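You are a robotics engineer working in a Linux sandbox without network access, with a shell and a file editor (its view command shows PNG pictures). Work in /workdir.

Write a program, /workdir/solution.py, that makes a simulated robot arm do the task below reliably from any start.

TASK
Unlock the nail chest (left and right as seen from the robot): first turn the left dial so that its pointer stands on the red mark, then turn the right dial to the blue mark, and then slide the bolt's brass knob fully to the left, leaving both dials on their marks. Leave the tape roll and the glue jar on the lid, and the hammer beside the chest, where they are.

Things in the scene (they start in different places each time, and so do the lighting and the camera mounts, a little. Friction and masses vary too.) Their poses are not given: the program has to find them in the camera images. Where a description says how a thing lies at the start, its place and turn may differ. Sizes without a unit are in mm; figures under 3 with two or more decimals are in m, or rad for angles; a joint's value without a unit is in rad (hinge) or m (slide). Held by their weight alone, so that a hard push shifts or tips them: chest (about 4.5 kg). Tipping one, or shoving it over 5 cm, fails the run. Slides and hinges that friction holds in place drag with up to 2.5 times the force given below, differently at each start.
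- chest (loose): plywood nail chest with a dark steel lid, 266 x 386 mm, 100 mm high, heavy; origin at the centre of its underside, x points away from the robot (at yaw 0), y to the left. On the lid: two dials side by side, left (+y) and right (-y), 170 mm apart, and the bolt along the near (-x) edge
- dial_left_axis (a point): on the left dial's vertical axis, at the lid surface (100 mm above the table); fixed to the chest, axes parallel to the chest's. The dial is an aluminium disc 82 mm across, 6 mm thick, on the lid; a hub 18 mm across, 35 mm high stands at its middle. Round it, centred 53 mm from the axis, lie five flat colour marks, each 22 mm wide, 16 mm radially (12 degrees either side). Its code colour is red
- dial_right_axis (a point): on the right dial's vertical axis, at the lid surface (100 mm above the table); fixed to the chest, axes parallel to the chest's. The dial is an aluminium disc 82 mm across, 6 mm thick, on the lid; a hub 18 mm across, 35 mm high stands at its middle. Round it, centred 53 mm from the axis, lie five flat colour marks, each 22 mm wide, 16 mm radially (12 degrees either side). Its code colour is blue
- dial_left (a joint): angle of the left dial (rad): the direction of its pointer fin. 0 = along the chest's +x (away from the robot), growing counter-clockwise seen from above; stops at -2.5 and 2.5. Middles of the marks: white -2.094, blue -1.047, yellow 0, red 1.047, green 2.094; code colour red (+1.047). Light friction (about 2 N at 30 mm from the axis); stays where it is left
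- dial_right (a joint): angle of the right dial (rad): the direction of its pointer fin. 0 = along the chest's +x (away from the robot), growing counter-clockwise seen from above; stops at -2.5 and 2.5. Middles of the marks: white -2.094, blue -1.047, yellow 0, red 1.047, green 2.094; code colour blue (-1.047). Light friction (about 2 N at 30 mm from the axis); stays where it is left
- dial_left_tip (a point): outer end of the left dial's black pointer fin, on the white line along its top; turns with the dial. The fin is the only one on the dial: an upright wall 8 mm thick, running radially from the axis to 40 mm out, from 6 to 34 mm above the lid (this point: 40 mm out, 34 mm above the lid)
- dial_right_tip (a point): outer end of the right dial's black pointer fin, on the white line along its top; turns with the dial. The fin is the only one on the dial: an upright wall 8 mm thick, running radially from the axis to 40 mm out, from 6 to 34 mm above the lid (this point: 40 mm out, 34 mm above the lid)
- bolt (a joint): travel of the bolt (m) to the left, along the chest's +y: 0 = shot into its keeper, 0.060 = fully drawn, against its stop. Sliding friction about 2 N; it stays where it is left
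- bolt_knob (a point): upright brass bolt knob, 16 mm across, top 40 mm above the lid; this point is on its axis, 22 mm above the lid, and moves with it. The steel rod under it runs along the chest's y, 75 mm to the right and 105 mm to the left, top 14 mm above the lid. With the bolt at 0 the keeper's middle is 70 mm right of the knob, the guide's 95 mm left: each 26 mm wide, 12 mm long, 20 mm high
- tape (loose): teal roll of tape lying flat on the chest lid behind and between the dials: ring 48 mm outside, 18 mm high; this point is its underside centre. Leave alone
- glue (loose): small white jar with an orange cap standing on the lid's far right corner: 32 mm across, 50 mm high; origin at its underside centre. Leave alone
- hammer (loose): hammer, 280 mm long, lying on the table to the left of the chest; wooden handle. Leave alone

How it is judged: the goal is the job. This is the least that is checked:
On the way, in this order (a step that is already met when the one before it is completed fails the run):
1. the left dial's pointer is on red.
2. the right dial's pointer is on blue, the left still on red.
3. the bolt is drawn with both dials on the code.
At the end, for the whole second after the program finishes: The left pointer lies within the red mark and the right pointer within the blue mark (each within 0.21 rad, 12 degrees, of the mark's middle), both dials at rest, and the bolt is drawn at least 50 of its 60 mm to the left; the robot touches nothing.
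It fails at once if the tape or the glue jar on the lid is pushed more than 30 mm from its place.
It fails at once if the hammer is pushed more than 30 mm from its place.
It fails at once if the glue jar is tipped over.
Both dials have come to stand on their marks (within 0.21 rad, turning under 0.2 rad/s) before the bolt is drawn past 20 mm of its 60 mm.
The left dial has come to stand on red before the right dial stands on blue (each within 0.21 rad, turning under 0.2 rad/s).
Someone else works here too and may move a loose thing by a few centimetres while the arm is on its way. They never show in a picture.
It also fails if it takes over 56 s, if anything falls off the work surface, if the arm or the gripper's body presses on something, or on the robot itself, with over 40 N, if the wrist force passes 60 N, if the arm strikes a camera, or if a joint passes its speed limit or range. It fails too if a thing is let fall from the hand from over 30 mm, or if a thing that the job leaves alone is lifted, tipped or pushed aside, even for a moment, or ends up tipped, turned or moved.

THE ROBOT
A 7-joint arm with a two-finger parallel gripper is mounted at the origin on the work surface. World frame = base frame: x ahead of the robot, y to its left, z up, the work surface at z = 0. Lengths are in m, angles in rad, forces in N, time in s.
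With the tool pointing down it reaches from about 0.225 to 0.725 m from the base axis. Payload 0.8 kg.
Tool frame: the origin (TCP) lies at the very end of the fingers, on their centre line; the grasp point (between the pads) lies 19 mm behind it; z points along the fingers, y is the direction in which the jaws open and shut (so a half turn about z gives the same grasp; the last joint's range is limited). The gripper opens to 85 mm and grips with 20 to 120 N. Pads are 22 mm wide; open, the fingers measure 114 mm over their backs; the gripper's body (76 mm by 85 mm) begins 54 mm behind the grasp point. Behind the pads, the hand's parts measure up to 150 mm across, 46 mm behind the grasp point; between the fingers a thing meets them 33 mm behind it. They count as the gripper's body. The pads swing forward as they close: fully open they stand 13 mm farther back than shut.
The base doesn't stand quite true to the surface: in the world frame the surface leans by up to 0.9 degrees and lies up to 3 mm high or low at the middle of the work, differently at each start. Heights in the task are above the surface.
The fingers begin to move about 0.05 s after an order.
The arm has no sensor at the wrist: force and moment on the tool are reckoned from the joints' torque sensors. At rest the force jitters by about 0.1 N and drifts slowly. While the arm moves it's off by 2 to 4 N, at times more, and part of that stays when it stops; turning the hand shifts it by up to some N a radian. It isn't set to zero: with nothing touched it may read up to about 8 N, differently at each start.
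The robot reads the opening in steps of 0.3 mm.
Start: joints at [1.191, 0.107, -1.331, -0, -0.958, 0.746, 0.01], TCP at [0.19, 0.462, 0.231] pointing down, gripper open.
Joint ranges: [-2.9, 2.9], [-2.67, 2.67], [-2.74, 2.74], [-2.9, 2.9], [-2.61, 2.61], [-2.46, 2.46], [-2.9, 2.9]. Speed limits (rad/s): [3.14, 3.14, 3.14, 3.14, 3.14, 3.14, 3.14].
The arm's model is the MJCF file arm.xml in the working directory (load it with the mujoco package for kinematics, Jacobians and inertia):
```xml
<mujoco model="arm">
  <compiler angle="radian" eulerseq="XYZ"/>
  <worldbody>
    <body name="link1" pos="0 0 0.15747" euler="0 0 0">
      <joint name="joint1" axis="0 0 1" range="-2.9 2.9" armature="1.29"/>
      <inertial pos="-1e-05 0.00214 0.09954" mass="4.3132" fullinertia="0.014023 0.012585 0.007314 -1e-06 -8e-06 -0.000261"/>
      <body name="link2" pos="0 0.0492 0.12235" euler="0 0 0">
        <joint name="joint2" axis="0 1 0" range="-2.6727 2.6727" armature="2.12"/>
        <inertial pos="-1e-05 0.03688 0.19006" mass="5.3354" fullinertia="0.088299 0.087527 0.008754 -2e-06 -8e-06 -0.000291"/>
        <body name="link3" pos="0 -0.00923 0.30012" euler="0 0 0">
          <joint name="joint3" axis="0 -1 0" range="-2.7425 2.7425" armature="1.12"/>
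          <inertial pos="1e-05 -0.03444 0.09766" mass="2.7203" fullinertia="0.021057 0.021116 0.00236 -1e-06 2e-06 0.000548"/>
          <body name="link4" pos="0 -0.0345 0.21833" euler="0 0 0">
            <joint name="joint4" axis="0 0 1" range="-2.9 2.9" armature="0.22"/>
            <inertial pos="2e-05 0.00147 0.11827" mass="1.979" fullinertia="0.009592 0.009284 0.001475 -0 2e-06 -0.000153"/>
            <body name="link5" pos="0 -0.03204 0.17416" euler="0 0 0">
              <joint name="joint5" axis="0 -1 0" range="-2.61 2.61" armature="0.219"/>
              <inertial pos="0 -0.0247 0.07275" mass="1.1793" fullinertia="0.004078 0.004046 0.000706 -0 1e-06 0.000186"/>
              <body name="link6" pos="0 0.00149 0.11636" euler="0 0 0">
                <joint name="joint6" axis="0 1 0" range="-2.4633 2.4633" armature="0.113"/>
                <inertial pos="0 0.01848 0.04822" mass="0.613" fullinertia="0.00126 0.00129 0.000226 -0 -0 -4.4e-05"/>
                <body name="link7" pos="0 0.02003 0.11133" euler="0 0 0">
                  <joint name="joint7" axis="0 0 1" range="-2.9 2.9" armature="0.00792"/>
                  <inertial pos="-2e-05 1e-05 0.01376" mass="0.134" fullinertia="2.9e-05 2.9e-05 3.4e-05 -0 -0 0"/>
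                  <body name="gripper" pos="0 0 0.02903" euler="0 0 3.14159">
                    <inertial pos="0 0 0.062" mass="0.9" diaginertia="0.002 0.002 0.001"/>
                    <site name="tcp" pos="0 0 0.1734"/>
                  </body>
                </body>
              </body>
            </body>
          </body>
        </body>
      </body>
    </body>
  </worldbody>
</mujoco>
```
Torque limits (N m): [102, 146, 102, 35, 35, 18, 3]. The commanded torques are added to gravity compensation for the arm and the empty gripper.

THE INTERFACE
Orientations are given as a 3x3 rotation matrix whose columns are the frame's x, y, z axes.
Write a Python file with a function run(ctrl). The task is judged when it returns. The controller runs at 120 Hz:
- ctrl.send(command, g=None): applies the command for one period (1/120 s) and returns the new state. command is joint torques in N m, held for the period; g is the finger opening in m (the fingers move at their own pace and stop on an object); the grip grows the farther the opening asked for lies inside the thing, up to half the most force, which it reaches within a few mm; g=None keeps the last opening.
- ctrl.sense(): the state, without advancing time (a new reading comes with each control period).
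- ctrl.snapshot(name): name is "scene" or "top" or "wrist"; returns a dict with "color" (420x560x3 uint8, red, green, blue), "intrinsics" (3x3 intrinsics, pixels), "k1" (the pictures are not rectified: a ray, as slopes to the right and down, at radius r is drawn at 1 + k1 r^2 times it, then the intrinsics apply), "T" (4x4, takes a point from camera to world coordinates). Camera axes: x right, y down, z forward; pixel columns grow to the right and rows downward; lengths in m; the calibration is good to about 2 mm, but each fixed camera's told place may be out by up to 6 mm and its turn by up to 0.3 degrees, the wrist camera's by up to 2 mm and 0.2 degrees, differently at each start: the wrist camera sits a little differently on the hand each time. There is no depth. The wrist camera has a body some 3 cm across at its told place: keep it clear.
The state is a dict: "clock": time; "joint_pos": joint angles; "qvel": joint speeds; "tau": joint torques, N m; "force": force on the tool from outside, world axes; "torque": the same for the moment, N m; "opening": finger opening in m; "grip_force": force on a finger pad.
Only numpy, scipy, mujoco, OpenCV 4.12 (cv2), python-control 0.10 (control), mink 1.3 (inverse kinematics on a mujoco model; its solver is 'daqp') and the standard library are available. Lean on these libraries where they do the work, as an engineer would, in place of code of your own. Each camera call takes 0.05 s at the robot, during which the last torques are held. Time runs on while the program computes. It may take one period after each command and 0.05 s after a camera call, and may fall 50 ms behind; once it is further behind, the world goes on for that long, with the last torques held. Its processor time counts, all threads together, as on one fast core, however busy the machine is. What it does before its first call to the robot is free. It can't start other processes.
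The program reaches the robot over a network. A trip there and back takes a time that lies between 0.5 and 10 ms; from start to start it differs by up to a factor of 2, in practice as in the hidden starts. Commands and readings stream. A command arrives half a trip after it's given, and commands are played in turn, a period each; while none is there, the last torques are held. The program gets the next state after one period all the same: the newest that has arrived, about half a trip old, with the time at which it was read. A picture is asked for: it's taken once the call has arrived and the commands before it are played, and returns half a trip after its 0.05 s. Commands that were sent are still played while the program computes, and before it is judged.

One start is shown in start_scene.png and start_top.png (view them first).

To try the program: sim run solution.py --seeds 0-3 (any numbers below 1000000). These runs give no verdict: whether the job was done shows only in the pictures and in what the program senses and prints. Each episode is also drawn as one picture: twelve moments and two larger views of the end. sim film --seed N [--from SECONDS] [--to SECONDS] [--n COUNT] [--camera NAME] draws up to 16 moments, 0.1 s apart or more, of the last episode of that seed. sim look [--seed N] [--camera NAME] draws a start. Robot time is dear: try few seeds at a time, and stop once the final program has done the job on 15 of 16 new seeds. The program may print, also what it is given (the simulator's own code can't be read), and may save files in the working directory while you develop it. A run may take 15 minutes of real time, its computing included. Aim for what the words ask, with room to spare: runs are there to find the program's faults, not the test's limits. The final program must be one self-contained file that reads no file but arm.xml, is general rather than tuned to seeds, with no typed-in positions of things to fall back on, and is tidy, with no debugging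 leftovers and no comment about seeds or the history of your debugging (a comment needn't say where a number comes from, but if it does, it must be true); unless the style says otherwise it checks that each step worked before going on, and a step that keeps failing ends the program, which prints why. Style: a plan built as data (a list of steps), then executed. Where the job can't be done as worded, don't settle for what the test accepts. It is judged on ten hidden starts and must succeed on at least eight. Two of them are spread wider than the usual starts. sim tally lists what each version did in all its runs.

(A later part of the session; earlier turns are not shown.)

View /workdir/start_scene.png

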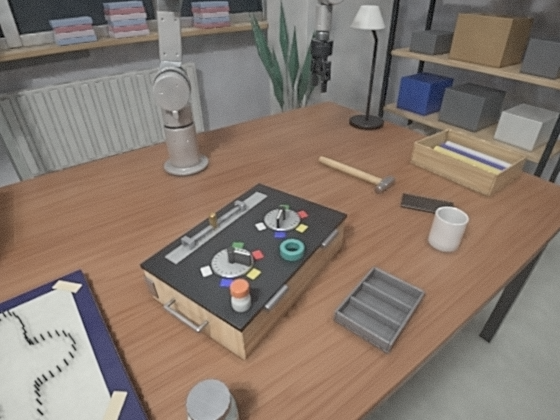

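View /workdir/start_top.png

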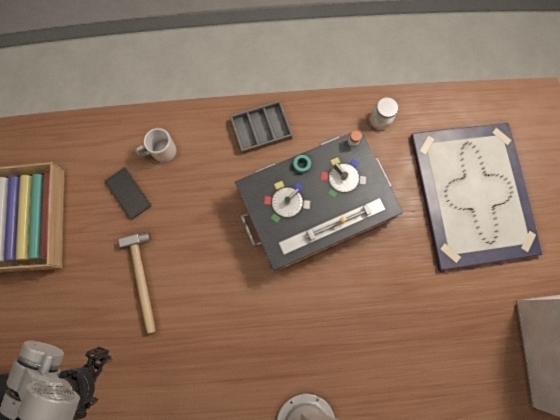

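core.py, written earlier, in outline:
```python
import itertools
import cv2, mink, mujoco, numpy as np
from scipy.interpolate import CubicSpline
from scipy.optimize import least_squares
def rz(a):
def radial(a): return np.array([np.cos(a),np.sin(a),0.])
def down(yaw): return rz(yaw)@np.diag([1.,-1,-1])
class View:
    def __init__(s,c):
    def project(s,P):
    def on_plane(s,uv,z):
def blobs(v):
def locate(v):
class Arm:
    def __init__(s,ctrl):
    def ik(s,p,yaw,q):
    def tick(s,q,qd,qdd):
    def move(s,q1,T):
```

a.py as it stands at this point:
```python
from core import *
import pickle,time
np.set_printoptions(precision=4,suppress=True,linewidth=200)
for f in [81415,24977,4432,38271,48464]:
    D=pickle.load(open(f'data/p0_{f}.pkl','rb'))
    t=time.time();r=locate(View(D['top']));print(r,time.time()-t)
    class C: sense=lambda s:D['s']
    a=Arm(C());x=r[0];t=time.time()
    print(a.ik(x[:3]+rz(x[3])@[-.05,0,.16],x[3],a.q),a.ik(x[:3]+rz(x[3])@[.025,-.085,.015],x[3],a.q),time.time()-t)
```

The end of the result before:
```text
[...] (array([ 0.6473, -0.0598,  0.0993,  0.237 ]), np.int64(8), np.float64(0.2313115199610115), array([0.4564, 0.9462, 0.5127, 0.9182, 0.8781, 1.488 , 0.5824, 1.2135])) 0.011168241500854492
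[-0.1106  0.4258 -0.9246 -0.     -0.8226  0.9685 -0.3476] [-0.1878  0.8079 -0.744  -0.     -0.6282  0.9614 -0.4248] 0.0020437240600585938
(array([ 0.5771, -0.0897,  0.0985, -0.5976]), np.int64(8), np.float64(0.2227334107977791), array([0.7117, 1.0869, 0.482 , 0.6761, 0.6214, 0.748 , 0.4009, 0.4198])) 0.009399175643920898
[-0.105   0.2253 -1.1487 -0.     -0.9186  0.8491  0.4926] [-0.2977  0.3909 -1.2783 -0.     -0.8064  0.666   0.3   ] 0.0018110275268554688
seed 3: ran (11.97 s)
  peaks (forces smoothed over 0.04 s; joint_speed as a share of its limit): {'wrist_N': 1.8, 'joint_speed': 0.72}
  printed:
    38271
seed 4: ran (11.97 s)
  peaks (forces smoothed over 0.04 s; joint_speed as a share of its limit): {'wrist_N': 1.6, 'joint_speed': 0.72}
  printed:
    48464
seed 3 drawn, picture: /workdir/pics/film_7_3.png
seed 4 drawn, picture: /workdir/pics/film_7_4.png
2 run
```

```bash
cd /workdir; cat > a.py <<'E'
from core import *
import pickle,time
np.set_printoptions(precision=4,suppress=True,linewidth=200)
ims=[]
for f in [38271,48464]:
    S,L=pickle.load(open(f'data/p1_{f}.pkl','rb'))
    for s in S:
        try: print(locate(View(s)))
        except Exception as e: print(e)
    ims.append(np.vstack([s['color'][...,::-1] for s in S[1:]]))
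cv2.imwrite('m.png',np.hstack(ims))
import matplotlib;matplotlib.use('Agg');import matplotlib.pyplot as P
f,ax=P.subplots(7,3,figsize=(18,16));t=L[:,0]
q,qd,qm,vm,u,tau,g=[L[:,1+7*i:8+7*i] for i in range(7)]
for j in range(7):
    ax[j,0].plot(t,(q-qm-qd*.005)[:,j]);ax[j,0].grid();ax[j,1].plot(t,u[:,j],t,(tau-g)[:,j],t,L[:,53+j]);ax[j,2].plot(vm[:,j],(u+g-tau)[:,j],'.',ms=2);ax[j,2].grid()
P.tight_layout();P.savefig('n.png')
E
python3 a.py
```

View /workdir/m.png

View /workdir/n.png

```text
(array([ 0.6473, -0.0598,  0.0993,  0.237 ]), np.int64(8), np.float64(0.2313115199610115), array([0.4564, 0.9462, 0.5127, 0.9182, 0.8781, 1.488 , 0.5824, 1.2135]))
(array([ 0.6449, -0.0542,  0.1003,  0.2371]), np.int64(8), np.float64(0.3541923831377608), array([0.8672, 0.9531, 0.9105, 1.1375, 1.0245, 1.2585, 0.8457, 1.2326]))
(array([ 0.6454, -0.0554,  0.1006,  0.238 ]), np.int64(6), np.float64(0.43773193516548337), array([0.869 , 0.9377, 0.8832, 1.0951, 1.0627, 0.9551]))
(array([ 0.6437, -0.0545,  0.1002,  0.2362]), np.int64(4), np.float64(0.40671764098156665), array([1.0959, 0.9891, 0.992 , 0.8673]))
cannot unpack non-iterable NoneType object
(array([ 0.5771, -0.0897,  0.0985, -0.5976]), np.int64(8), np.float64(0.2227334107977791), array([0.7117, 1.0869, 0.482 , 0.6761, 0.6214, 0.748 , 0.4009, 0.4198]))
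(array([ 0.5824, -0.0881,  0.102 , -0.5949]), np.int64(8), np.float64(0.29718452531129425), array([1.0249, 1.2723, 0.9763, 1.2021, 0.9216, 1.1093, 0.7954, 1.1497]))
(array([ 0.5818, -0.0892,  0.1013, -0.5952]), np.int64(6), np.float64(0.2860146887234936), array([0.9265, 1.1707, 0.8719, 1.1433, 1.0148, 0.7816]))
(array([ 0.5814, -0.0871,  0.102 , -0.5929]), np.int64(4), np.float64(0.40187273523459116), array([1.1464, 1.0058, 1.0238, 0.7828]))
cannot unpack non-iterable NoneType object
```

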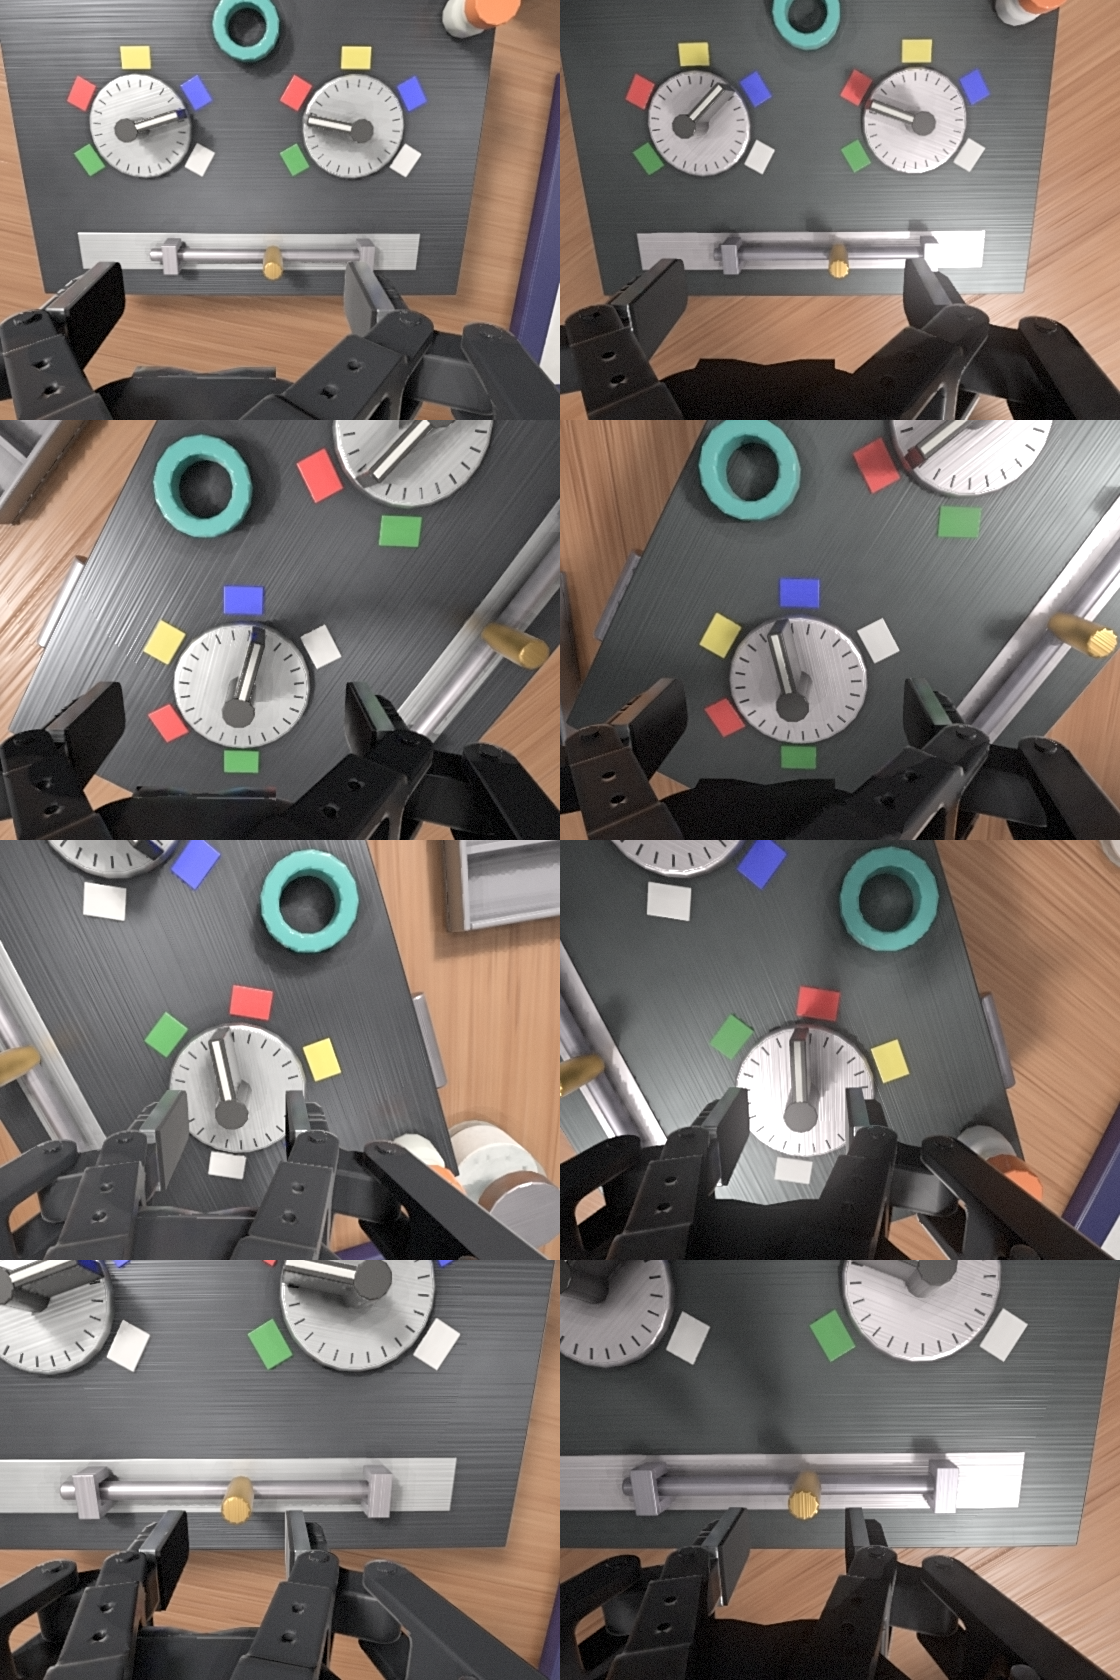

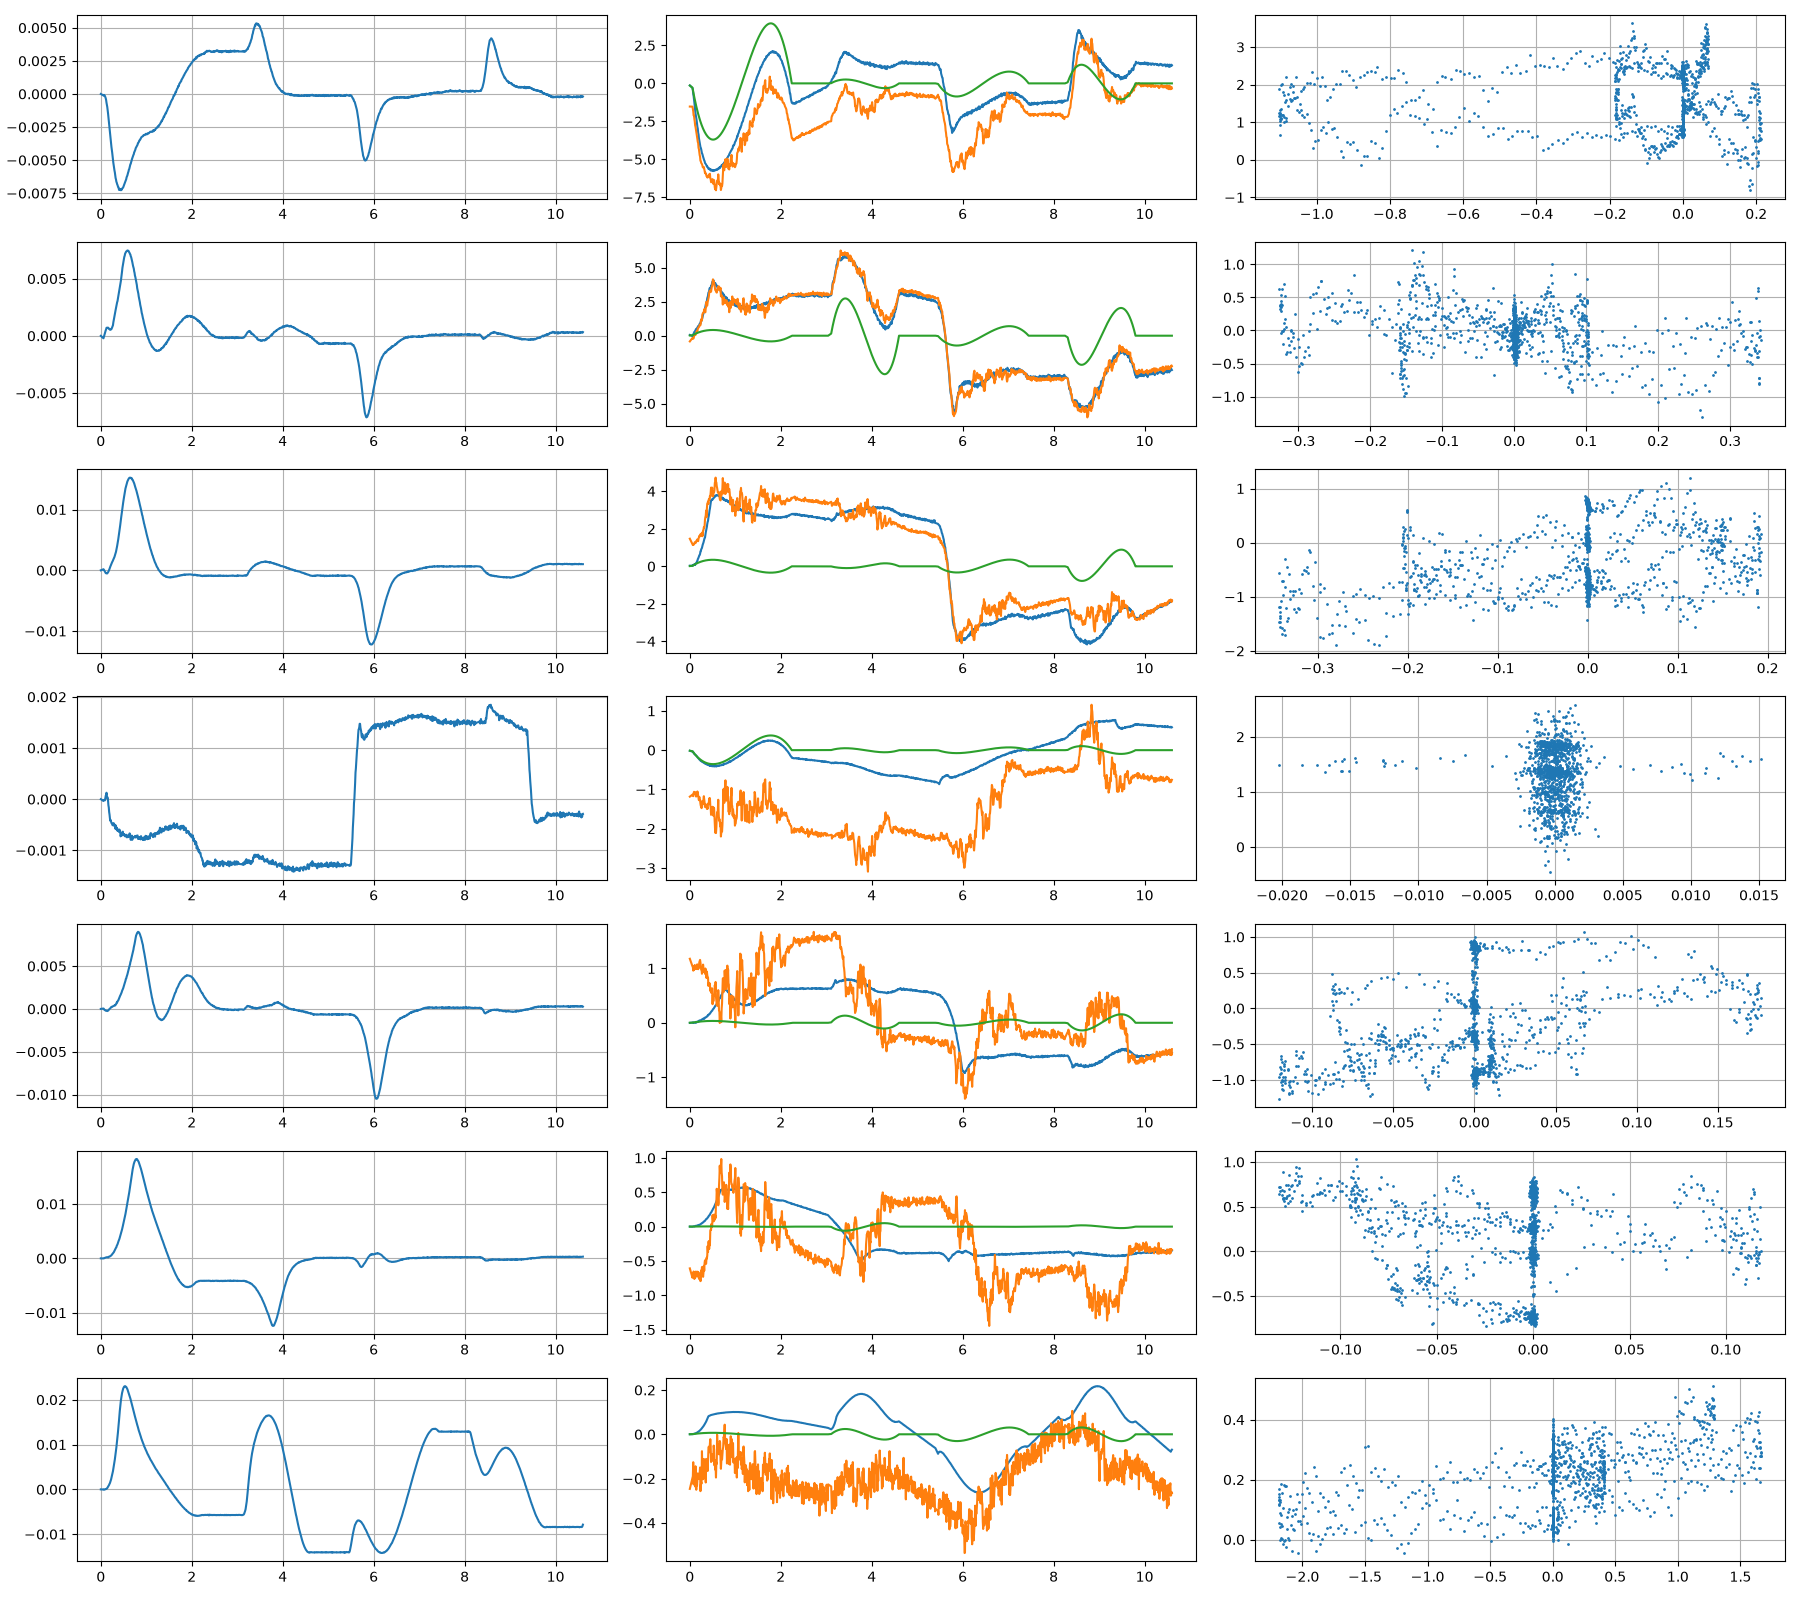

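```bash
cd /workdir; cat > a.py <<'E'
from core import *
import pickle,time
np.set_printoptions(precision=4,suppress=True,linewidth=200)
rows=[]
for f in [38271,48464]:
    S,L=pickle.load(open(f'data/p1_{f}.pkl','rb'))
    q,qd,qm,vm,u,tau,g=[L[:,1+7*i:8+7*i] for i in range(7)]
    for j in range(7):
        k=abs(vm[:,j])>.04
        if k.sum()>5: print(j,np.linalg.lstsq(np.c_[np.sign(vm[k,j]),vm[k,j],np.ones(k.sum())],(u[:,j]-L[:,53+j])[k],rcond=None)[0])
    print('force range',L[:,50:53].min(0),L[:,50:53].max(0))
    row=[]
    x0=locate(View(S[1]))[0]
    for s in S[1:]:
        v=View(s)
        try:x=locate(v)[0]
        except: x=x0
        gray=cv2.cvtColor(v.rgb,cv2.COLOR_RGB2GRAY).astype('f')
        for n,c in DIALS.items():
            a=np.arange(-2.6,2.6,.01)[:,None,None];r=np.linspace(.013,.037,13)[None,:,None];o=np.array([-.003,0,.003])[None,None]
            P=np.stack(np.broadcast_arrays(r*np.cos(a)-o*np.sin(a),r*np.sin(a)+o*np.cos(a),.034),-1)+c
            uv=v.project(P@rz(x[3]).T+x[:3]).astype('f')
            I=cv2.remap(gray,uv.reshape(len(a),-1,2),None,cv2.INTER_LINEAR).reshape(P.shape[:3])
            sc=(I[...,1]-np.maximum(I[...,0],I[...,2])).mean(1);i=sc.argmax();print(n,round(a.ravel()[i],3),sc[i],sc[abs(a.ravel()-a.ravel()[i])>.2].max(),end=' | ')
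        print()
        X,Y=np.meshgrid(np.arange(.06,-.14,-.0005),np.arange(.14,-.14,-.0005),indexing='ij')
        Z=np.where(X>-.06,.034,.04)
        row.append(cv2.remap(v.rgb,v.project(np.stack([X,Y,Z],-1)@rz(x[3]).T+x[:3]).astype('f'),None,cv2.INTER_CUBIC)[...,::-1])
    rows.append(np.vstack(row))
    hsv=cv2.cvtColor(S[1]['color'],cv2.COLOR_RGB2HSV);c=273 if f==38271 else 279
    print(hsv[244:282:2,c].T, hsv[330,250],hsv[200,10])
cv2.imwrite('m.png',np.hstack(rows))
E
python3 a.py
```

View /workdir/m.png

```text
0 [ 1.3527  1.4306 -0.0024]
1 [ 3.7889 -1.8186 -0.4426]
2 [ 3.0018  1.7363 -0.0822]
4 [ 0.8074 -1.1541 -0.1334]
5 [0.3895 0.432  0.0351]
6 [0.0629 0.0901 0.0003]
force range [-1.9937 -3.4844 -1.6418] [3.6712 1.9161 3.5304]
left -1.31 132.73227 4.2295675 | right 1.4 161.11952 1.2829026 | 
left -1.3 137.64648 -0.18058895 | right 1.38 158.38829 0.0 | 
left -2.33 2.4749098 2.466947 | right 1.37 162.89589 3.4119592 | 
left -1.33 137.58766 3.804988 | right 1.42 164.67293 1.7789963 | 
[[ 18  18  18  18  18  18  18  18  19  19  19  19  19  19  19  19  18  18  17]
 [ 29  65  93 103 104 105 105 109 118 121 111 116 118 117 118 119 114  89  66]
 [194 166 168 173 176 178 175 171 168 185 227 226 222 222 216 210 203 192 119]] [ 12 106 180] [ 12 104 192]
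0 [ 1.3543  1.1039 -0.0268]
1 [ 2.7027  2.6302 -0.15  ]
2 [ 2.9219  1.5951 -0.0619]
4 [ 0.4833  1.6505 -0.0624]
5 [0.4057 0.6448 0.0544]
6 [0.0622 0.0906 0.0005]
force range [-4.7633 -1.3021 -2.588 ] [3.2826 7.0951 1.6925]
left -0.81 130.53883 1.6570013 | right 1.22 125.63935 1.1370944 | 
left -0.8 103.01074 0.9362981 | right 1.23 60.145958 0.0 | 
left -2.2 1.5842097 0.66391224 | right 1.21 96.87906 3.96875 | 
left -0.93 0.0 0.0 | right -1.6 3.1173377 0.0 | 
[[ 15  16  16  17  16  17  16  17  18  18  19  19  18  19  19  18  18  18  19]
 [ 61  84  96  96  96  96  99 110 123 110 119 121 121 122 121 116  89  74  24]
 [137 145 146 148 146 144 141 139 154 213 221 224 226 226 230 229 229 142 119]] [ 12 109 183] [ 12 106 157]
```

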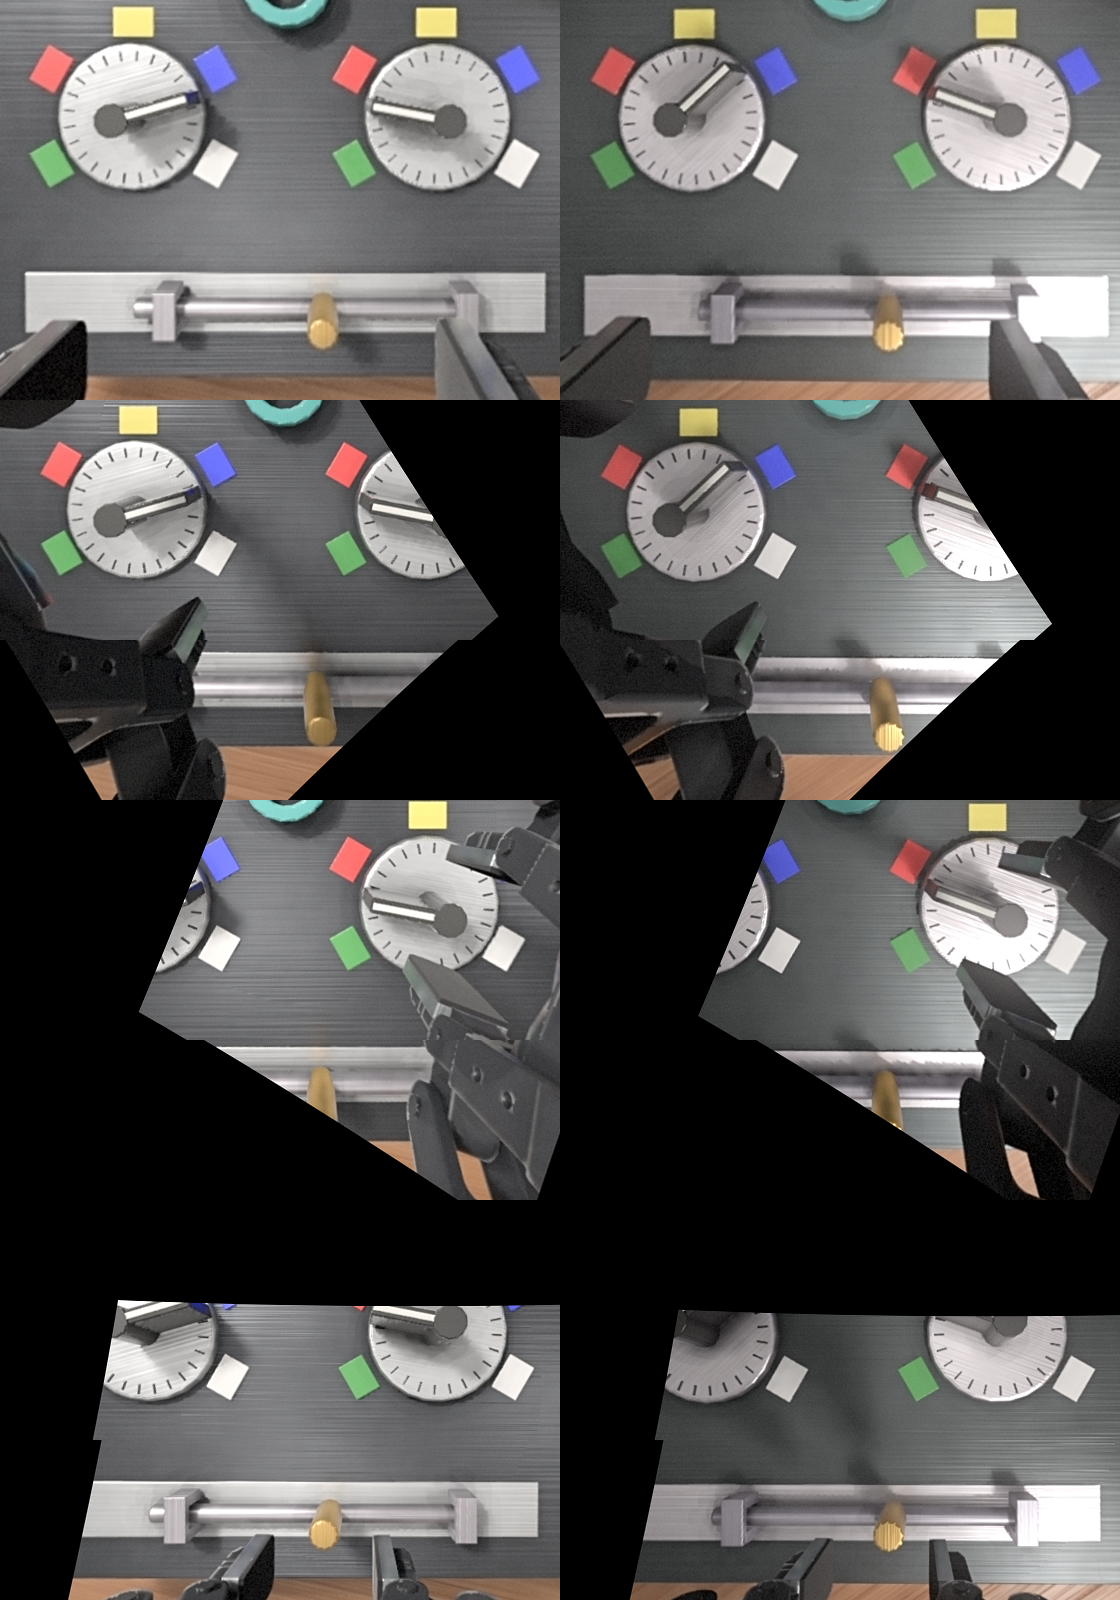

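```bash
cd /workdir; cat > solution.py <<'E'
"""Unlock the nail chest: left dial to red, right dial to blue, then draw the bolt.

The chest's pose comes from the colour marks round its dials: roughly from a fixed camera,
then finely from the wrist camera. Each step of PLAN is checked in a fresh wrist picture.

The lid frame has its origin on the lid, midway between the dials, and the chest's axes.
"""
import itertools
from dataclasses import dataclass
from typing import Callable

import cv2
import mink
import mujoco
import numpy as np
from scipy.interpolate import CubicSpline
from scipy.optimize import least_squares

# The chest's dimensions (m, rad), in the lid frame.
LID_HEIGHT = 0.100
DIAL_AXES = {"left": np.array([0, 0.085, 0]), "right": np.array([0, -0.085, 0])}
MARK_ANGLES = {"blue": -1.047, "yellow": 0.0, "red": 1.047, "green": 2.094}
MARK_HUES = {"blue": (119, 14), "yellow": (28, 8), "red": (178, 8), "green": (62, 16)}  # mid, +-
MARK_RADIUS = 0.053
MARK_AREA = 0.022 * 0.016
FIN_TOP = 0.034
FIN_THICKNESS = 0.008
KNOB_MIDDLE = 0.022
KNOB_DIAMETER = 0.016
BOLT_STROKE = 0.060  # the knob's stroke is centred on the lid's middle line

# How the hand works on the lid; heights are those of the TCP above the lid.
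SURVEY_POINT = np.array([-0.06, 0.015, 0.16])
LOOK_HEIGHT = 0.080
CLEAR_HEIGHT = 0.060
FIN_GRIP_RADIUS = 0.026
FIN_GRIP_HEIGHT = 0.015
KNOB_GRIP_HEIGHT = 0.024
JAWS_WIDE = 0.085
JAW_CLEARANCE = 0.010  # on each side of the thing
SQUEEZE = 0.004
BOLT_OVERTRAVEL = 0.005  # taken up by the arm's give once the bolt is on its stop

DIAL_TOLERANCE = 0.09
BOLT_TOLERANCE = 0.004
MOVED_TOLERANCE = 0.008
FORCE_LIMIT = 18.0
ATTEMPTS = 4
LAST_ATTEMPT_TIME = 47.0

UP = np.array([0.0, 0.0, 1.0])


class StepFailed(Exception):
    """An attempt at a step did not work; the message says why."""


def yaw_matrix(yaw):
    c, s = np.cos(yaw), np.sin(yaw)
    return np.array([[c, -s, 0], [s, c, 0], [0, 0, 1]])


def heading(angle):
    """Horizontal unit vector(s) at the given angle(s) from x."""
    return np.stack([np.cos(angle), np.sin(angle), np.zeros_like(angle)], axis=-1)


@dataclass
class Lid:
    """Pose of the lid frame in the world."""
    origin: np.ndarray
    yaw: float

    def to_world(self, points):
        return points @ yaw_matrix(self.yaw).T + self.origin

    def from_world(self, points):
        return (points - self.origin) @ yaw_matrix(self.yaw)


# ---------------------------------------------------------------------------- vision

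class View:
    """One calibrated picture."""

    def __init__(self, snapshot):
        self.rgb = np.ascontiguousarray(snapshot["color"])
        self.intrinsics = np.asarray(snapshot["intrinsics"], float)
        self.k1 = float(snapshot["k1"])
        pose = np.asarray(snapshot["T"], float)
        self.rotation, self.eye = pose[:3, :3], pose[:3, 3]

    def project(self, points):
        local = (points - self.eye) @ self.rotation
        slopes = local[..., :2] / local[..., 2:]
        slopes = slopes * (1 + self.k1 * (slopes ** 2).sum(-1, keepdims=True))
        return slopes * np.diag(self.intrinsics)[:2] + self.intrinsics[:2, 2]

    def on_plane(self, pixel, height):
        """The world point at this height seen at a pixel, and the area a pixel covers there."""
        slopes = cv2.undistortPoints(np.reshape(pixel, (1, 1, 2)), self.intrinsics,
                                     np.array([self.k1, 0, 0, 0])).ravel()
        ray = self.rotation @ np.append(slopes, 1)
        depth = (height - self.eye[2]) / ray[2]
        return self.eye + depth * ray, (depth / self.intrinsics[0, 0]) ** 2 / -ray[2]

    def blobs(self, hue, hue_span, min_saturation):
        """Patches of a colour that lie wholly in the picture, as (centre pixel, pixel count)."""
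        hsv = cv2.cvtColor(cv2.GaussianBlur(self.rgb, (3, 3), 0), cv2.COLOR_RGB2HSV)
        hues, saturation, value = cv2.split(hsv)
        chroma = cv2.multiply(saturation, value, scale=1 / 255)
        wanted = np.abs((np.arange(256) - hue + 90) % 180 - 90) <= hue_span
        mask = wanted[hues] & (saturation > min_saturation) & (chroma > 25)
        count, labels, stats, _ = cv2.connectedComponentsWithStats(mask.astype(np.uint8))
        for label in range(1, count):
            x, y, w, h, size = stats[label]
            if size < 10 or x == 0 or y == 0 or x + w == mask.shape[1] or y + h == mask.shape[0]:
                continue
            patch = chroma[y:y + h, x:x + w] * (labels[y:y + h, x:x + w] == label)
            rows, columns = np.nonzero(patch > 0.6 * np.median(patch[patch > 0]))
            yield np.array([x + columns.mean(), y + rows.mean()]), len(rows)


def find_lid(view, min_marks, expected=None):
    """Fit the pattern of colour marks to a picture.

    The two dials look alike, so where only one may show, `expected` tells them apart.
    """
    height = expected.origin[2] if expected else LID_HEIGHT
    candidates = []
    for colour, angle in MARK_ANGLES.items():
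        for pixel, size in view.blobs(*MARK_HUES[colour], min_saturation=50):
            point, pixel_area = view.on_plane(pixel, height)
            if 0.4 < size * pixel_area / MARK_AREA < 2.0:
                candidates += [(axis + MARK_RADIUS * heading(angle), point, pixel)
                               for axis in DIAL_AXES.values()]
    if not candidates:
        raise StepFailed("no colour marks in view")
    marks, points, pixels = map(np.array, zip(*candidates))

    # Each pair of candidates proposes a planar pose (in complex numbers); the most agreed wins.
    model, seen = marks[:, :2] @ [1, 1j], points[:, :2] @ [1, 1j]
    inliers, guess = np.zeros(len(model), bool), None
    for i, j in itertools.combinations(range(len(model)), 2):
        if model[i] == model[j]:
            continue
        turn = (seen[i] - seen[j]) / (model[i] - model[j])
        shift = seen[i] - turn * model[i]
        if abs(abs(turn) - 1) > 0.08:
            continue
        if expected and abs(shift - complex(*expected.origin[:2])) > 0.085:
            continue
        agree = np.abs(turn * model + shift - seen) < 0.006
        if agree.sum() > inliers.sum():
            inliers, guess = agree, [shift.real, shift.imag, height, np.angle(turn)]
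    if inliers.sum() < min_marks:
        raise StepFailed(f"only {inliers.sum()} of the dials' colour marks found")

    def residuals(pose):
        drawn = view.project(Lid(pose[:3], pose[3]).to_world(marks[inliers]))
        return np.append(drawn - pixels[inliers], (pose[2] - height) / 0.004)

    pose = least_squares(residuals, guess, loss="soft_l1", f_scale=0.5, x_scale="jac",
                         ftol=1e-4).x
    return Lid(pose[:3], pose[3])


def find_pointer(view, lid, dial):
    """The dial's angle: where a white line runs between black edges at the fin's height."""
    angles = np.arange(-2.65, 2.65, 0.01)
    along = heading(angles)[:, None, None] * np.linspace(0.013, 0.037, 13)[:, None, None]
    across = heading(angles + np.pi / 2)[:, None, None] * np.array([[-0.003], [0], [0.003]])
    points = lid.to_world(DIAL_AXES[dial] + FIN_TOP * UP + along + across)
    pixels = view.project(points).reshape(len(angles), -1, 2).astype(np.float32)
    grey = cv2.cvtColor(view.rgb, cv2.COLOR_RGB2GRAY).astype(np.float32)
    right, line, left = cv2.remap(grey, pixels, None, cv2.INTER_LINEAR).reshape(points.shape[:3]).T
    contrast = (line - np.maximum(left, right)).mean(axis=0)
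    best = contrast.argmax()
    near = np.abs(angles - angles[best]) < 0.2
    if contrast[best] < max(12, 2 * contrast[~near].max()):
        raise StepFailed(f"the {dial} dial's pointer cannot be made out")
    weights = np.maximum(contrast[near] - contrast[best] / 2, 0)
    return float(np.average(angles[near], weights=weights))


def find_knob(view, lid):
    """The knob's place in the lid frame: the largest brass patch on the lid's near part."""
    found = []
    for pixel, size in view.blobs(hue=20, hue_span=9, min_saturation=65):
        point, pixel_area = view.on_plane(pixel, lid.origin[2] + KNOB_MIDDLE)
        x, y, _ = lid.from_world(point)
        if -0.125 < x < -0.07 and abs(y) < 0.07 and 0.4 < size * pixel_area / KNOB_DIAMETER ** 2 < 4:
            found.append((size, x, y))
    if not found:
        raise StepFailed("the bolt's knob cannot be made out")
    _, x, y = max(found)
    return np.array([x, y, 0])


# ---------------------------------------------------------------------------- motion

class Arm:
    """Compliant joint control along paths of (TCP position, yaw), the tool pointing down."""

    PERIOD = 1 / 120
    READING_AGE = 0.005
    BANDWIDTH = np.array([14, 14, 14, 18, 18, 18, 28])
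    DAMPING_RATIO = 0.7
    INTEGRAL_RATE = 3.0
    DRY_FRICTION = np.array([1.25, 2.6, 2.5, 0.5, 0.5, 0.35, 0.055])
    VISCOUS_FRICTION = np.array([1.2, 1.5, 1.5, 0.5, 0.5, 0.5, 0.09])
    INTEGRAL_LIMIT = np.array([4, 6, 5, 1.5, 1.5, 1.2, 0.4])
    TORQUE_LIMIT = np.array([40, 50, 40, 15, 15, 8, 1.5])
    JOINT_SPEED = 1.9
    WRIST_RANGE = 2.72

    def __init__(self, ctrl):
        self.model = mujoco.MjModel.from_xml_path("arm.xml")
        self.data = mujoco.MjData(self.model)
        self.configuration = mink.Configuration(self.model)
        self.tool_task = mink.FrameTask("tcp", "site", position_cost=1.0, orientation_cost=0.3)
        self.posture_task = mink.PostureTask(self.model, 2e-3 * np.array([0.1, 1, 1, 1, 1, 1, 0.1]))
        self.limits = [mink.ConfigurationLimit(self.model, min_distance_from_limits=0.08)]
        self.ctrl = ctrl
        self.state = ctrl.sense()
        self.target = np.array(self.state["joint_pos"])
        self.posture_task.set_target(self.target)
        self.force = np.array(self.state["force"])
        self.integral = np.zeros(7)
        self.jaws = JAWS_WIDE
        self.held_width = None

    def pose(self, joints):
        """TCP position and yaw; the yaw is not wrapped, so that it tells the last joint's turn."""
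        self.data.qpos[:] = joints
        mujoco.mj_kinematics(self.model, self.data)
        return self.data.site("tcp").xpos.copy(), joints[0] - joints[6]

    def yaw_range(self, position):
        """The yaws that the last joint allows with the TCP near this position."""
        bearing = np.arctan2(position[1], position[0])
        return bearing - self.WRIST_RANGE, bearing + self.WRIST_RANGE

    def solve(self, position, yaw, joints):
        """Inverse kinematics, starting from `joints`."""
        rotation = mink.SO3.from_matrix(yaw_matrix(yaw) @ np.diag([1.0, -1.0, -1.0]))
        self.tool_task.set_target(mink.SE3.from_rotation_and_translation(rotation, position))
        self.configuration.update(joints)
        for _ in range(40):
            step = mink.solve_ik(self.configuration, [self.tool_task, self.posture_task], 1.0,
                                 "daqp", damping=1e-7, limits=self.limits)
            size = np.abs(step).max()
            self.configuration.integrate_inplace(step, 0.3 / max(size, 0.3))
            if size < 3e-4:
                break
        if np.linalg.norm(self.tool_task.compute_error(self.configuration)) > 0.005:
            raise StepFailed(f"the hand cannot reach {np.round(position, 3)}")
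        return self.configuration.q.copy()

    def servo(self, joints, speed=np.zeros(7), acceleration=np.zeros(7)):
        """One control period. While a thing is held only the last joint integrates its error,
        so that the arm gives way to the mechanism."""
        self.data.qpos[:] = self.target = joints
        mujoco.mj_forward(self.model, self.data)
        inertia = np.zeros((7, 7))
        mujoco.mj_fullM(self.model, self.data, inertia)
        gain = np.diag(inertia) * self.BANDWIDTH
        error = joints - speed * self.READING_AGE - self.state["joint_pos"]
        spring = gain * self.BANDWIDTH * error
        damper = gain * 2 * self.DAMPING_RATIO * (speed - self.state["qvel"])
        active = slice(6, 7) if self.held_width else slice(7)
        self.integral[active] += spring[active] * self.INTEGRAL_RATE * self.PERIOD
        self.integral = np.clip(self.integral, -self.INTEGRAL_LIMIT, self.INTEGRAL_LIMIT)
        friction = self.DRY_FRICTION * np.tanh(speed / 0.01) + self.VISCOUS_FRICTION * speed
        torque = inertia @ acceleration + friction + spring + damper + self.integral
        torque = np.clip(torque, -self.TORQUE_LIMIT, self.TORQUE_LIMIT)
        self.state = self.ctrl.send(torque, self.jaws)
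        self.force += 0.2 * (self.state["force"] - self.force)

    def wait(self, seconds):
        for _ in range(round(seconds / self.PERIOD)):
            self.servo(self.target)

    def follow(self, path, seconds, guarded=False):
        """Move along path(s), s from 0 to 1, with least jerk, and slower if a joint needs it.
        A guarded move stops if the force on the tool changes by more than FORCE_LIMIT."""
        shares = np.linspace(0, 1, 13)
        knots = [self.target]
        for share in shares:
            knots.append(self.solve(*path(share), knots[-1]))
        spline = CubicSpline(shares, knots[1:] + np.outer(1 - shares, knots[0] - knots[1]))
        progress = np.polynomial.Polynomial([0, 0, 0, 10, -15, 6])
        peak_speed = np.abs(spline(shares, 1)).max() * progress.deriv()(0.5)
        seconds = max(seconds, peak_speed / self.JOINT_SPEED)
        times = np.linspace(0, 1, round(seconds / self.PERIOD) + 1)[1:]
        timing = [progress.deriv(order)(times) / seconds ** order for order in range(3)]
        rest_force = self.force.copy()
        for s, ds, dds in zip(*timing):
            self.servo(spline(s), spline(s, 1) * ds, spline(s, 2) * ds ** 2 + spline(s, 1) * dds)
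            push = np.linalg.norm(self.force - rest_force)
            if guarded and push > FORCE_LIMIT:
                self.relax()
                raise StepFailed(f"the hand met {push:.0f} N of resistance")

    def move(self, position, yaw, speed=0.3, guarded=False):
        """Move in a straight line, at this mean speed at most."""
        start, start_yaw = self.pose(self.target)
        seconds = 0.35 + np.linalg.norm(position - start) / speed
        self.follow(lambda s: (start + s * (position - start), start_yaw + s * (yaw - start_yaw)),
                    seconds, guarded)

    def relax(self):
        """Stop pushing: take the place where the arm is as the place where it should be."""
        self.target = np.array(self.state["joint_pos"])

    def set_jaws(self, opening):
        """Order an opening and wait until the fingers are there or have stopped."""
        self.jaws = opening
        for _ in range(12):
            before = self.state["opening"]
            if abs(before - opening) < 0.001:
                return
            self.wait(0.15)
            if abs(self.state["opening"] - before) < 0.0005:
                return

    def grip(self, position, yaw, width, clear_height):
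        """Come straight down from clear_height on a thing of this width and close on it."""
        self.jaws = width + 2 * JAW_CLEARANCE
        self.move(np.append(position[:2], clear_height), yaw, speed=0.15)
        self.set_jaws(self.jaws)
        self.move(position, yaw, speed=0.08, guarded=True)
        self.wait(0.15)
        miss = np.linalg.norm(self.pose(self.state["joint_pos"])[0] - position)
        if miss > 0.004:
            self.relax()
            raise StepFailed(f"the hand stopped {1000 * miss:.0f} mm short of its grip")
        self.held_width = width
        self.set_jaws(width - SQUEEZE)
        if abs(self.state["opening"] - width) > 0.003 or self.state["grip_force"] < 5:
            raise StepFailed(f"no proper grip: the jaws stand {1000 * self.state['opening']:.1f} mm "
                             f"apart with {self.state['grip_force']:.0f} N")

    def withdraw(self, clear_height):
        """Let go of what is held and rise straight to clear_height."""
        if self.held_width:
            self.relax()
            self.integral[6] = 0
            self.jaws = self.held_width + 2 * JAW_CLEARANCE
            self.wait(0.25)
            self.set_jaws(self.jaws)
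            self.held_width = None
        position, yaw = self.pose(self.target)
        if position[2] < clear_height:
            self.move(np.append(position[:2], clear_height), yaw, speed=0.15)

    def look(self, camera):
        self.wait(0.25)
        return View(self.ctrl.snapshot(camera))


# ---------------------------------------------------------------------------- the job

class Job:
    """The actions and checks that the plan is made of."""

    def __init__(self, ctrl):
        self.arm = Arm(ctrl)
        self.fixed_cameras = itertools.cycle(["top", "scene"])
        self.lid = None
        self.viewpoint = np.zeros(3)

    def survey(self):
        """Picture the whole lid from above, and bring the lid's pose up to date."""
        self.arm.jaws = JAWS_WIDE
        for _ in range(ATTEMPTS):
            before = self.lid
            point = before.to_world(SURVEY_POINT + self.viewpoint)
            if np.linalg.norm(self.arm.pose(self.arm.target)[0] - point) > 0.015:
                self.arm.move(point, before.yaw)
            view = self.arm.look("wrist")
            self.lid = find_lid(view, min_marks=4, expected=before)
            if np.linalg.norm(self.lid.origin - before.origin) < 0.02:
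                return view
        raise StepFailed("the chest keeps moving")

    def withdraw(self):
        if self.lid:
            self.arm.withdraw(self.lid.origin[2] + LOOK_HEIGHT)

    def change_viewpoint(self, attempt):
        """Look from a little aside next time, in case glare hid something."""
        self.viewpoint = 0.025 * heading(2.1 * attempt) + 0.03 * UP

    def find_chest(self):
        self.lid = find_lid(self.arm.look(next(self.fixed_cameras)), min_marks=5)

    def turn_dial(self, dial, colour):
        """Pinch the fin and carry it round the dial's axis to the mark."""
        axis, goal = DIAL_AXES[dial], MARK_ANGLES[colour]
        start = find_pointer(self.survey(), self.lid, dial)
        if abs(start - goal) < DIAL_TOLERANCE / 2:
            return
        flip = self.choose_flip(axis, start, goal)
        yaw = self.lid.yaw + start + flip
        self.arm.move(self.lid.to_world(axis + LOOK_HEIGHT * UP + self.viewpoint), yaw)
        view = self.arm.look("wrist")
        lid = self.lid = find_lid(view, min_marks=3, expected=self.lid)
        start = find_pointer(view, lid, dial)
        end = np.clip(goal, *self.fin_range(axis, flip))

        def arc(share):
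            angle = start + share * (end - start)
            point = axis + FIN_GRIP_RADIUS * heading(angle) + FIN_GRIP_HEIGHT * UP
            return lid.to_world(point), lid.yaw + angle + flip

        self.arm.grip(*arc(0), FIN_THICKNESS, lid.origin[2] + CLEAR_HEIGHT)
        self.arm.follow(arc, 0.5 + abs(end - start), guarded=True)
        self.arm.wait(0.3)
        self.withdraw()

    def fin_range(self, axis, flip):
        """The dial angles that the hand can follow when it is turned by `flip` against the fin."""
        return np.array(self.arm.yaw_range(self.lid.to_world(axis))) - self.lid.yaw - flip

    def choose_flip(self, axis, start, goal):
        """Of the grips half a turn apart, the one that gets nearest the goal with least twist."""
        options = []
        for flip in (0, np.pi, -np.pi):
            low, high = self.fin_range(axis, flip)
            if low < start < high:
                shortfall = abs(goal - np.clip(goal, low, high))
                twist = np.abs(np.array([start, goal]) - (low + high) / 2).max()
                options.append((shortfall, twist, flip))
        return min(options)[2]

    def draw_bolt(self):
        """Pinch the knob, jaws along the bolt, and slide it to the left against its stop."""
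        surveyed = find_knob(self.survey(), self.lid)
        lid = self.lid
        self.arm.move(lid.to_world(surveyed + [-0.02, 0, LOOK_HEIGHT] + self.viewpoint), lid.yaw)
        knob = find_knob(self.arm.look("wrist"), lid)
        if np.linalg.norm(knob - surveyed) > MOVED_TOLERANCE:
            raise StepFailed("the knob is no longer where it was seen")
        self.arm.grip(lid.to_world(knob + KNOB_GRIP_HEIGHT * UP), lid.yaw, KNOB_DIAMETER,
                      lid.origin[2] + CLEAR_HEIGHT)
        end = np.array([knob[0], BOLT_STROKE / 2 + BOLT_OVERTRAVEL, KNOB_GRIP_HEIGHT])
        self.arm.move(lid.to_world(end), lid.yaw, speed=0.05, guarded=True)
        self.arm.wait(0.2)
        self.withdraw()

    def check(self, dials, bolt_drawn):
        """Confirm in a fresh picture that the dials are on these marks and, if asked, that the
        bolt is drawn. Returns what was seen."""
        view = self.survey()
        seen = [f"lid at {np.round(self.lid.origin, 4)}, yaw {self.lid.yaw:.3f}"]
        for dial, colour in dials.items():
            error = find_pointer(view, self.lid, dial) - MARK_ANGLES[colour]
            seen.append(f"{dial} pointer {error:+.3f} rad from {colour}")
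            if abs(error) > DIAL_TOLERANCE:
                raise StepFailed(seen[-1])
        if bolt_drawn:
            travel = find_knob(view, self.lid)[1] + BOLT_STROKE / 2
            seen.append(f"bolt drawn {1000 * travel:.1f} mm")
            if travel < BOLT_STROKE - BOLT_TOLERANCE:
                raise StepFailed(seen[-1])
        return "; ".join(seen)


@dataclass
class Step:
    """An action with its arguments, and what must be seen afterwards."""
    name: str
    action: Callable
    arguments: tuple
    dials: dict
    bolt_drawn: bool = False


PLAN = [
    Step("find the chest", Job.find_chest, (), {}),
    Step("left dial to red", Job.turn_dial, ("left", "red"), {"left": "red"}),
    Step("right dial to blue", Job.turn_dial, ("right", "blue"), {"left": "red", "right": "blue"}),
    Step("draw the bolt", Job.draw_bolt, (), {"left": "red", "right": "blue"}, bolt_drawn=True),
]


def execute(job, step):
    """Try a step until its check passes; returns whether it did."""
    for attempt in range(1, ATTEMPTS + 1):
        if job.arm.state["clock"] > LAST_ATTEMPT_TIME:
            print(f"{step.name}: no time left")
            return False
        try:
            step.action(job, *step.arguments)
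            print(f"{step.name}: done ({job.check(step.dials, step.bolt_drawn)})")
            return True
        except StepFailed as failure:
            print(f"{step.name}: attempt {attempt} failed: {failure}")
            job.withdraw()
            job.change_viewpoint(attempt)
    return False


def run(ctrl):
    cv2.setNumThreads(1)
    job = Job(ctrl)
    for step in PLAN:
        if not execute(job, step):
            print(f"Stopped: the step '{step.name}' could not be done.")
            break
    else:
        print("The chest is unlocked.")
    job.arm.wait(0.1)
E
cat > rec.py <<'E'

_run=run
def run(ctrl):
    import pickle
    S=[];L=[]
    class C:
        def sense(s): return ctrl.sense()
        def snapshot(s,n):
            r=ctrl.snapshot(n);S.append((n,L[-1][0] if L else 0,r));return r
        def send(s,u,g=None):
            r=ctrl.send(u,g);L.append(np.r_[r['clock'],r['joint_pos'],r['qvel'],u,r['force'],r['opening'],r['grip_force'],g,A[0].target]);return r
    A=[];oi=Arm.__init__
    def ni(s,c): A.append(s);oi(s,c)
    Arm.__init__=ni
    try:_run(C())
    finally:
        k=int(S[0][2]['color'].sum())%100000;print('key',k);pickle.dump((S,np.array(L)),open(f'data/r_{k}.pkl','wb'))
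E
cat > go.sh <<'E'
cat solution.py rec.py > dev.py; sim run dev.py --seeds $1 | tee last.txt
awk '/^seed [0-9]+:/{s=$2;sub(":","",s)} /key /{system("mv data/r_"$2".pkl data/s"s".pkl")}' last.txt
E
cat > a.py <<'E'
from solution import *
import pickle,time
np.set_printoptions(precision=4,suppress=True,linewidth=200)
def T(f,*a,**k):
    try: return f(*a,**k)
    except StepFailed as e: return str(e)
for f in [81415,24977,4432,38271,48464]:
    D=pickle.load(open(f'data/p0_{f}.pkl','rb'))
    t=time.time();print(T(find_lid,View(D['top']),7),time.time()-t,T(find_lid,View(D['scene']),5))
for f in [38271,48464]:
    S,L=pickle.load(open(f'data/p1_{f}.pkl','rb'));lid=find_lid(View(S[0]),5)
    for s in S[1:]:
        v=View(s);t=time.time();l=T(find_lid,v,3,lid)
        if isinstance(l,Lid):lid=l
        print(l,T(find_pointer,v,lid,'left'),T(find_pointer,v,lid,'right'),T(find_knob,v,lid),round(time.time()-t,3))
E
python3 a.py
```

```text
Lid(origin=array([0.5788, 0.0508, 0.1004]), yaw=np.float64(-0.32757946974277585)) 0.016156435012817383 only 3 of the dials' colour marks found
Lid(origin=array([0.5306, 0.1706, 0.0998]), yaw=np.float64(0.42094213326577246)) 0.007117748260498047 only 3 of the dials' colour marks found
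Lid(origin=array([ 0.6319, -0.0764,  0.1001]), yaw=np.float64(-0.27290160692237797)) 0.008781194686889648 Lid(origin=array([ 0.6247, -0.0752,  0.0993]), yaw=np.float64(-0.2522819380698443))
Lid(origin=array([ 0.6463, -0.0588,  0.1003]), yaw=np.float64(0.23483816976660513)) 0.007267475128173828 Lid(origin=array([ 0.6447, -0.0549,  0.0992]), yaw=np.float64(0.2274125307326586))
Lid(origin=array([ 0.5764, -0.089 ,  0.0998]), yaw=np.float64(-0.6004451650280761)) 0.009205818176269531 Lid(origin=array([ 0.5727, -0.0835,  0.102 ]), yaw=np.float64(-0.607947341608215))
Lid(origin=array([ 0.6451, -0.0539,  0.1009]), yaw=np.float64(0.23609438718788658)) -1.3101296205044577 1.4024698913972875 [-0.1092 -0.0214  0.    ] 0.019
Lid(origin=array([ 0.6457, -0.055 ,  0.1009]), yaw=np.float64(0.23654693716815642)) -1.3147274423171762 1.4035431886509349 the bolt's knob cannot be made out 0.019
Lid(origin=array([ 0.6441, -0.0542,  0.1005]), yaw=np.float64(0.23433492238523004)) the left dial's pointer cannot be made out 1.391331440602801 the bolt's knob cannot be made out 0.021
only 0 of the dials' colour marks found -1.3025175015008836 1.3720891133636004 [-0.1087 -0.0213  0.    ] 0.016
Lid(origin=array([ 0.5823, -0.0881,  0.1023]), yaw=np.float64(-0.5947092467316074)) -0.8146303075106243 1.2184666815592737 [-0.1109 -0.0241  0.    ] 0.016
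Lid(origin=array([ 0.5817, -0.0892,  0.102 ]), yaw=np.float64(-0.5956814843195397)) -0.8138507568666796 1.2169317169693665 [-0.1117 -0.0248  0.    ] 0.015
Lid(origin=array([ 0.5815, -0.0869,  0.1031]), yaw=np.float64(-0.5937686875531762)) the left dial's pointer cannot be made out 1.203479520213115 the bolt's knob cannot be made out 0.015
only 0 of the dials' colour marks found the left dial's pointer cannot be made out the right dial's pointer cannot be made out [-0.1095 -0.0239  0.    ] 0.014
```

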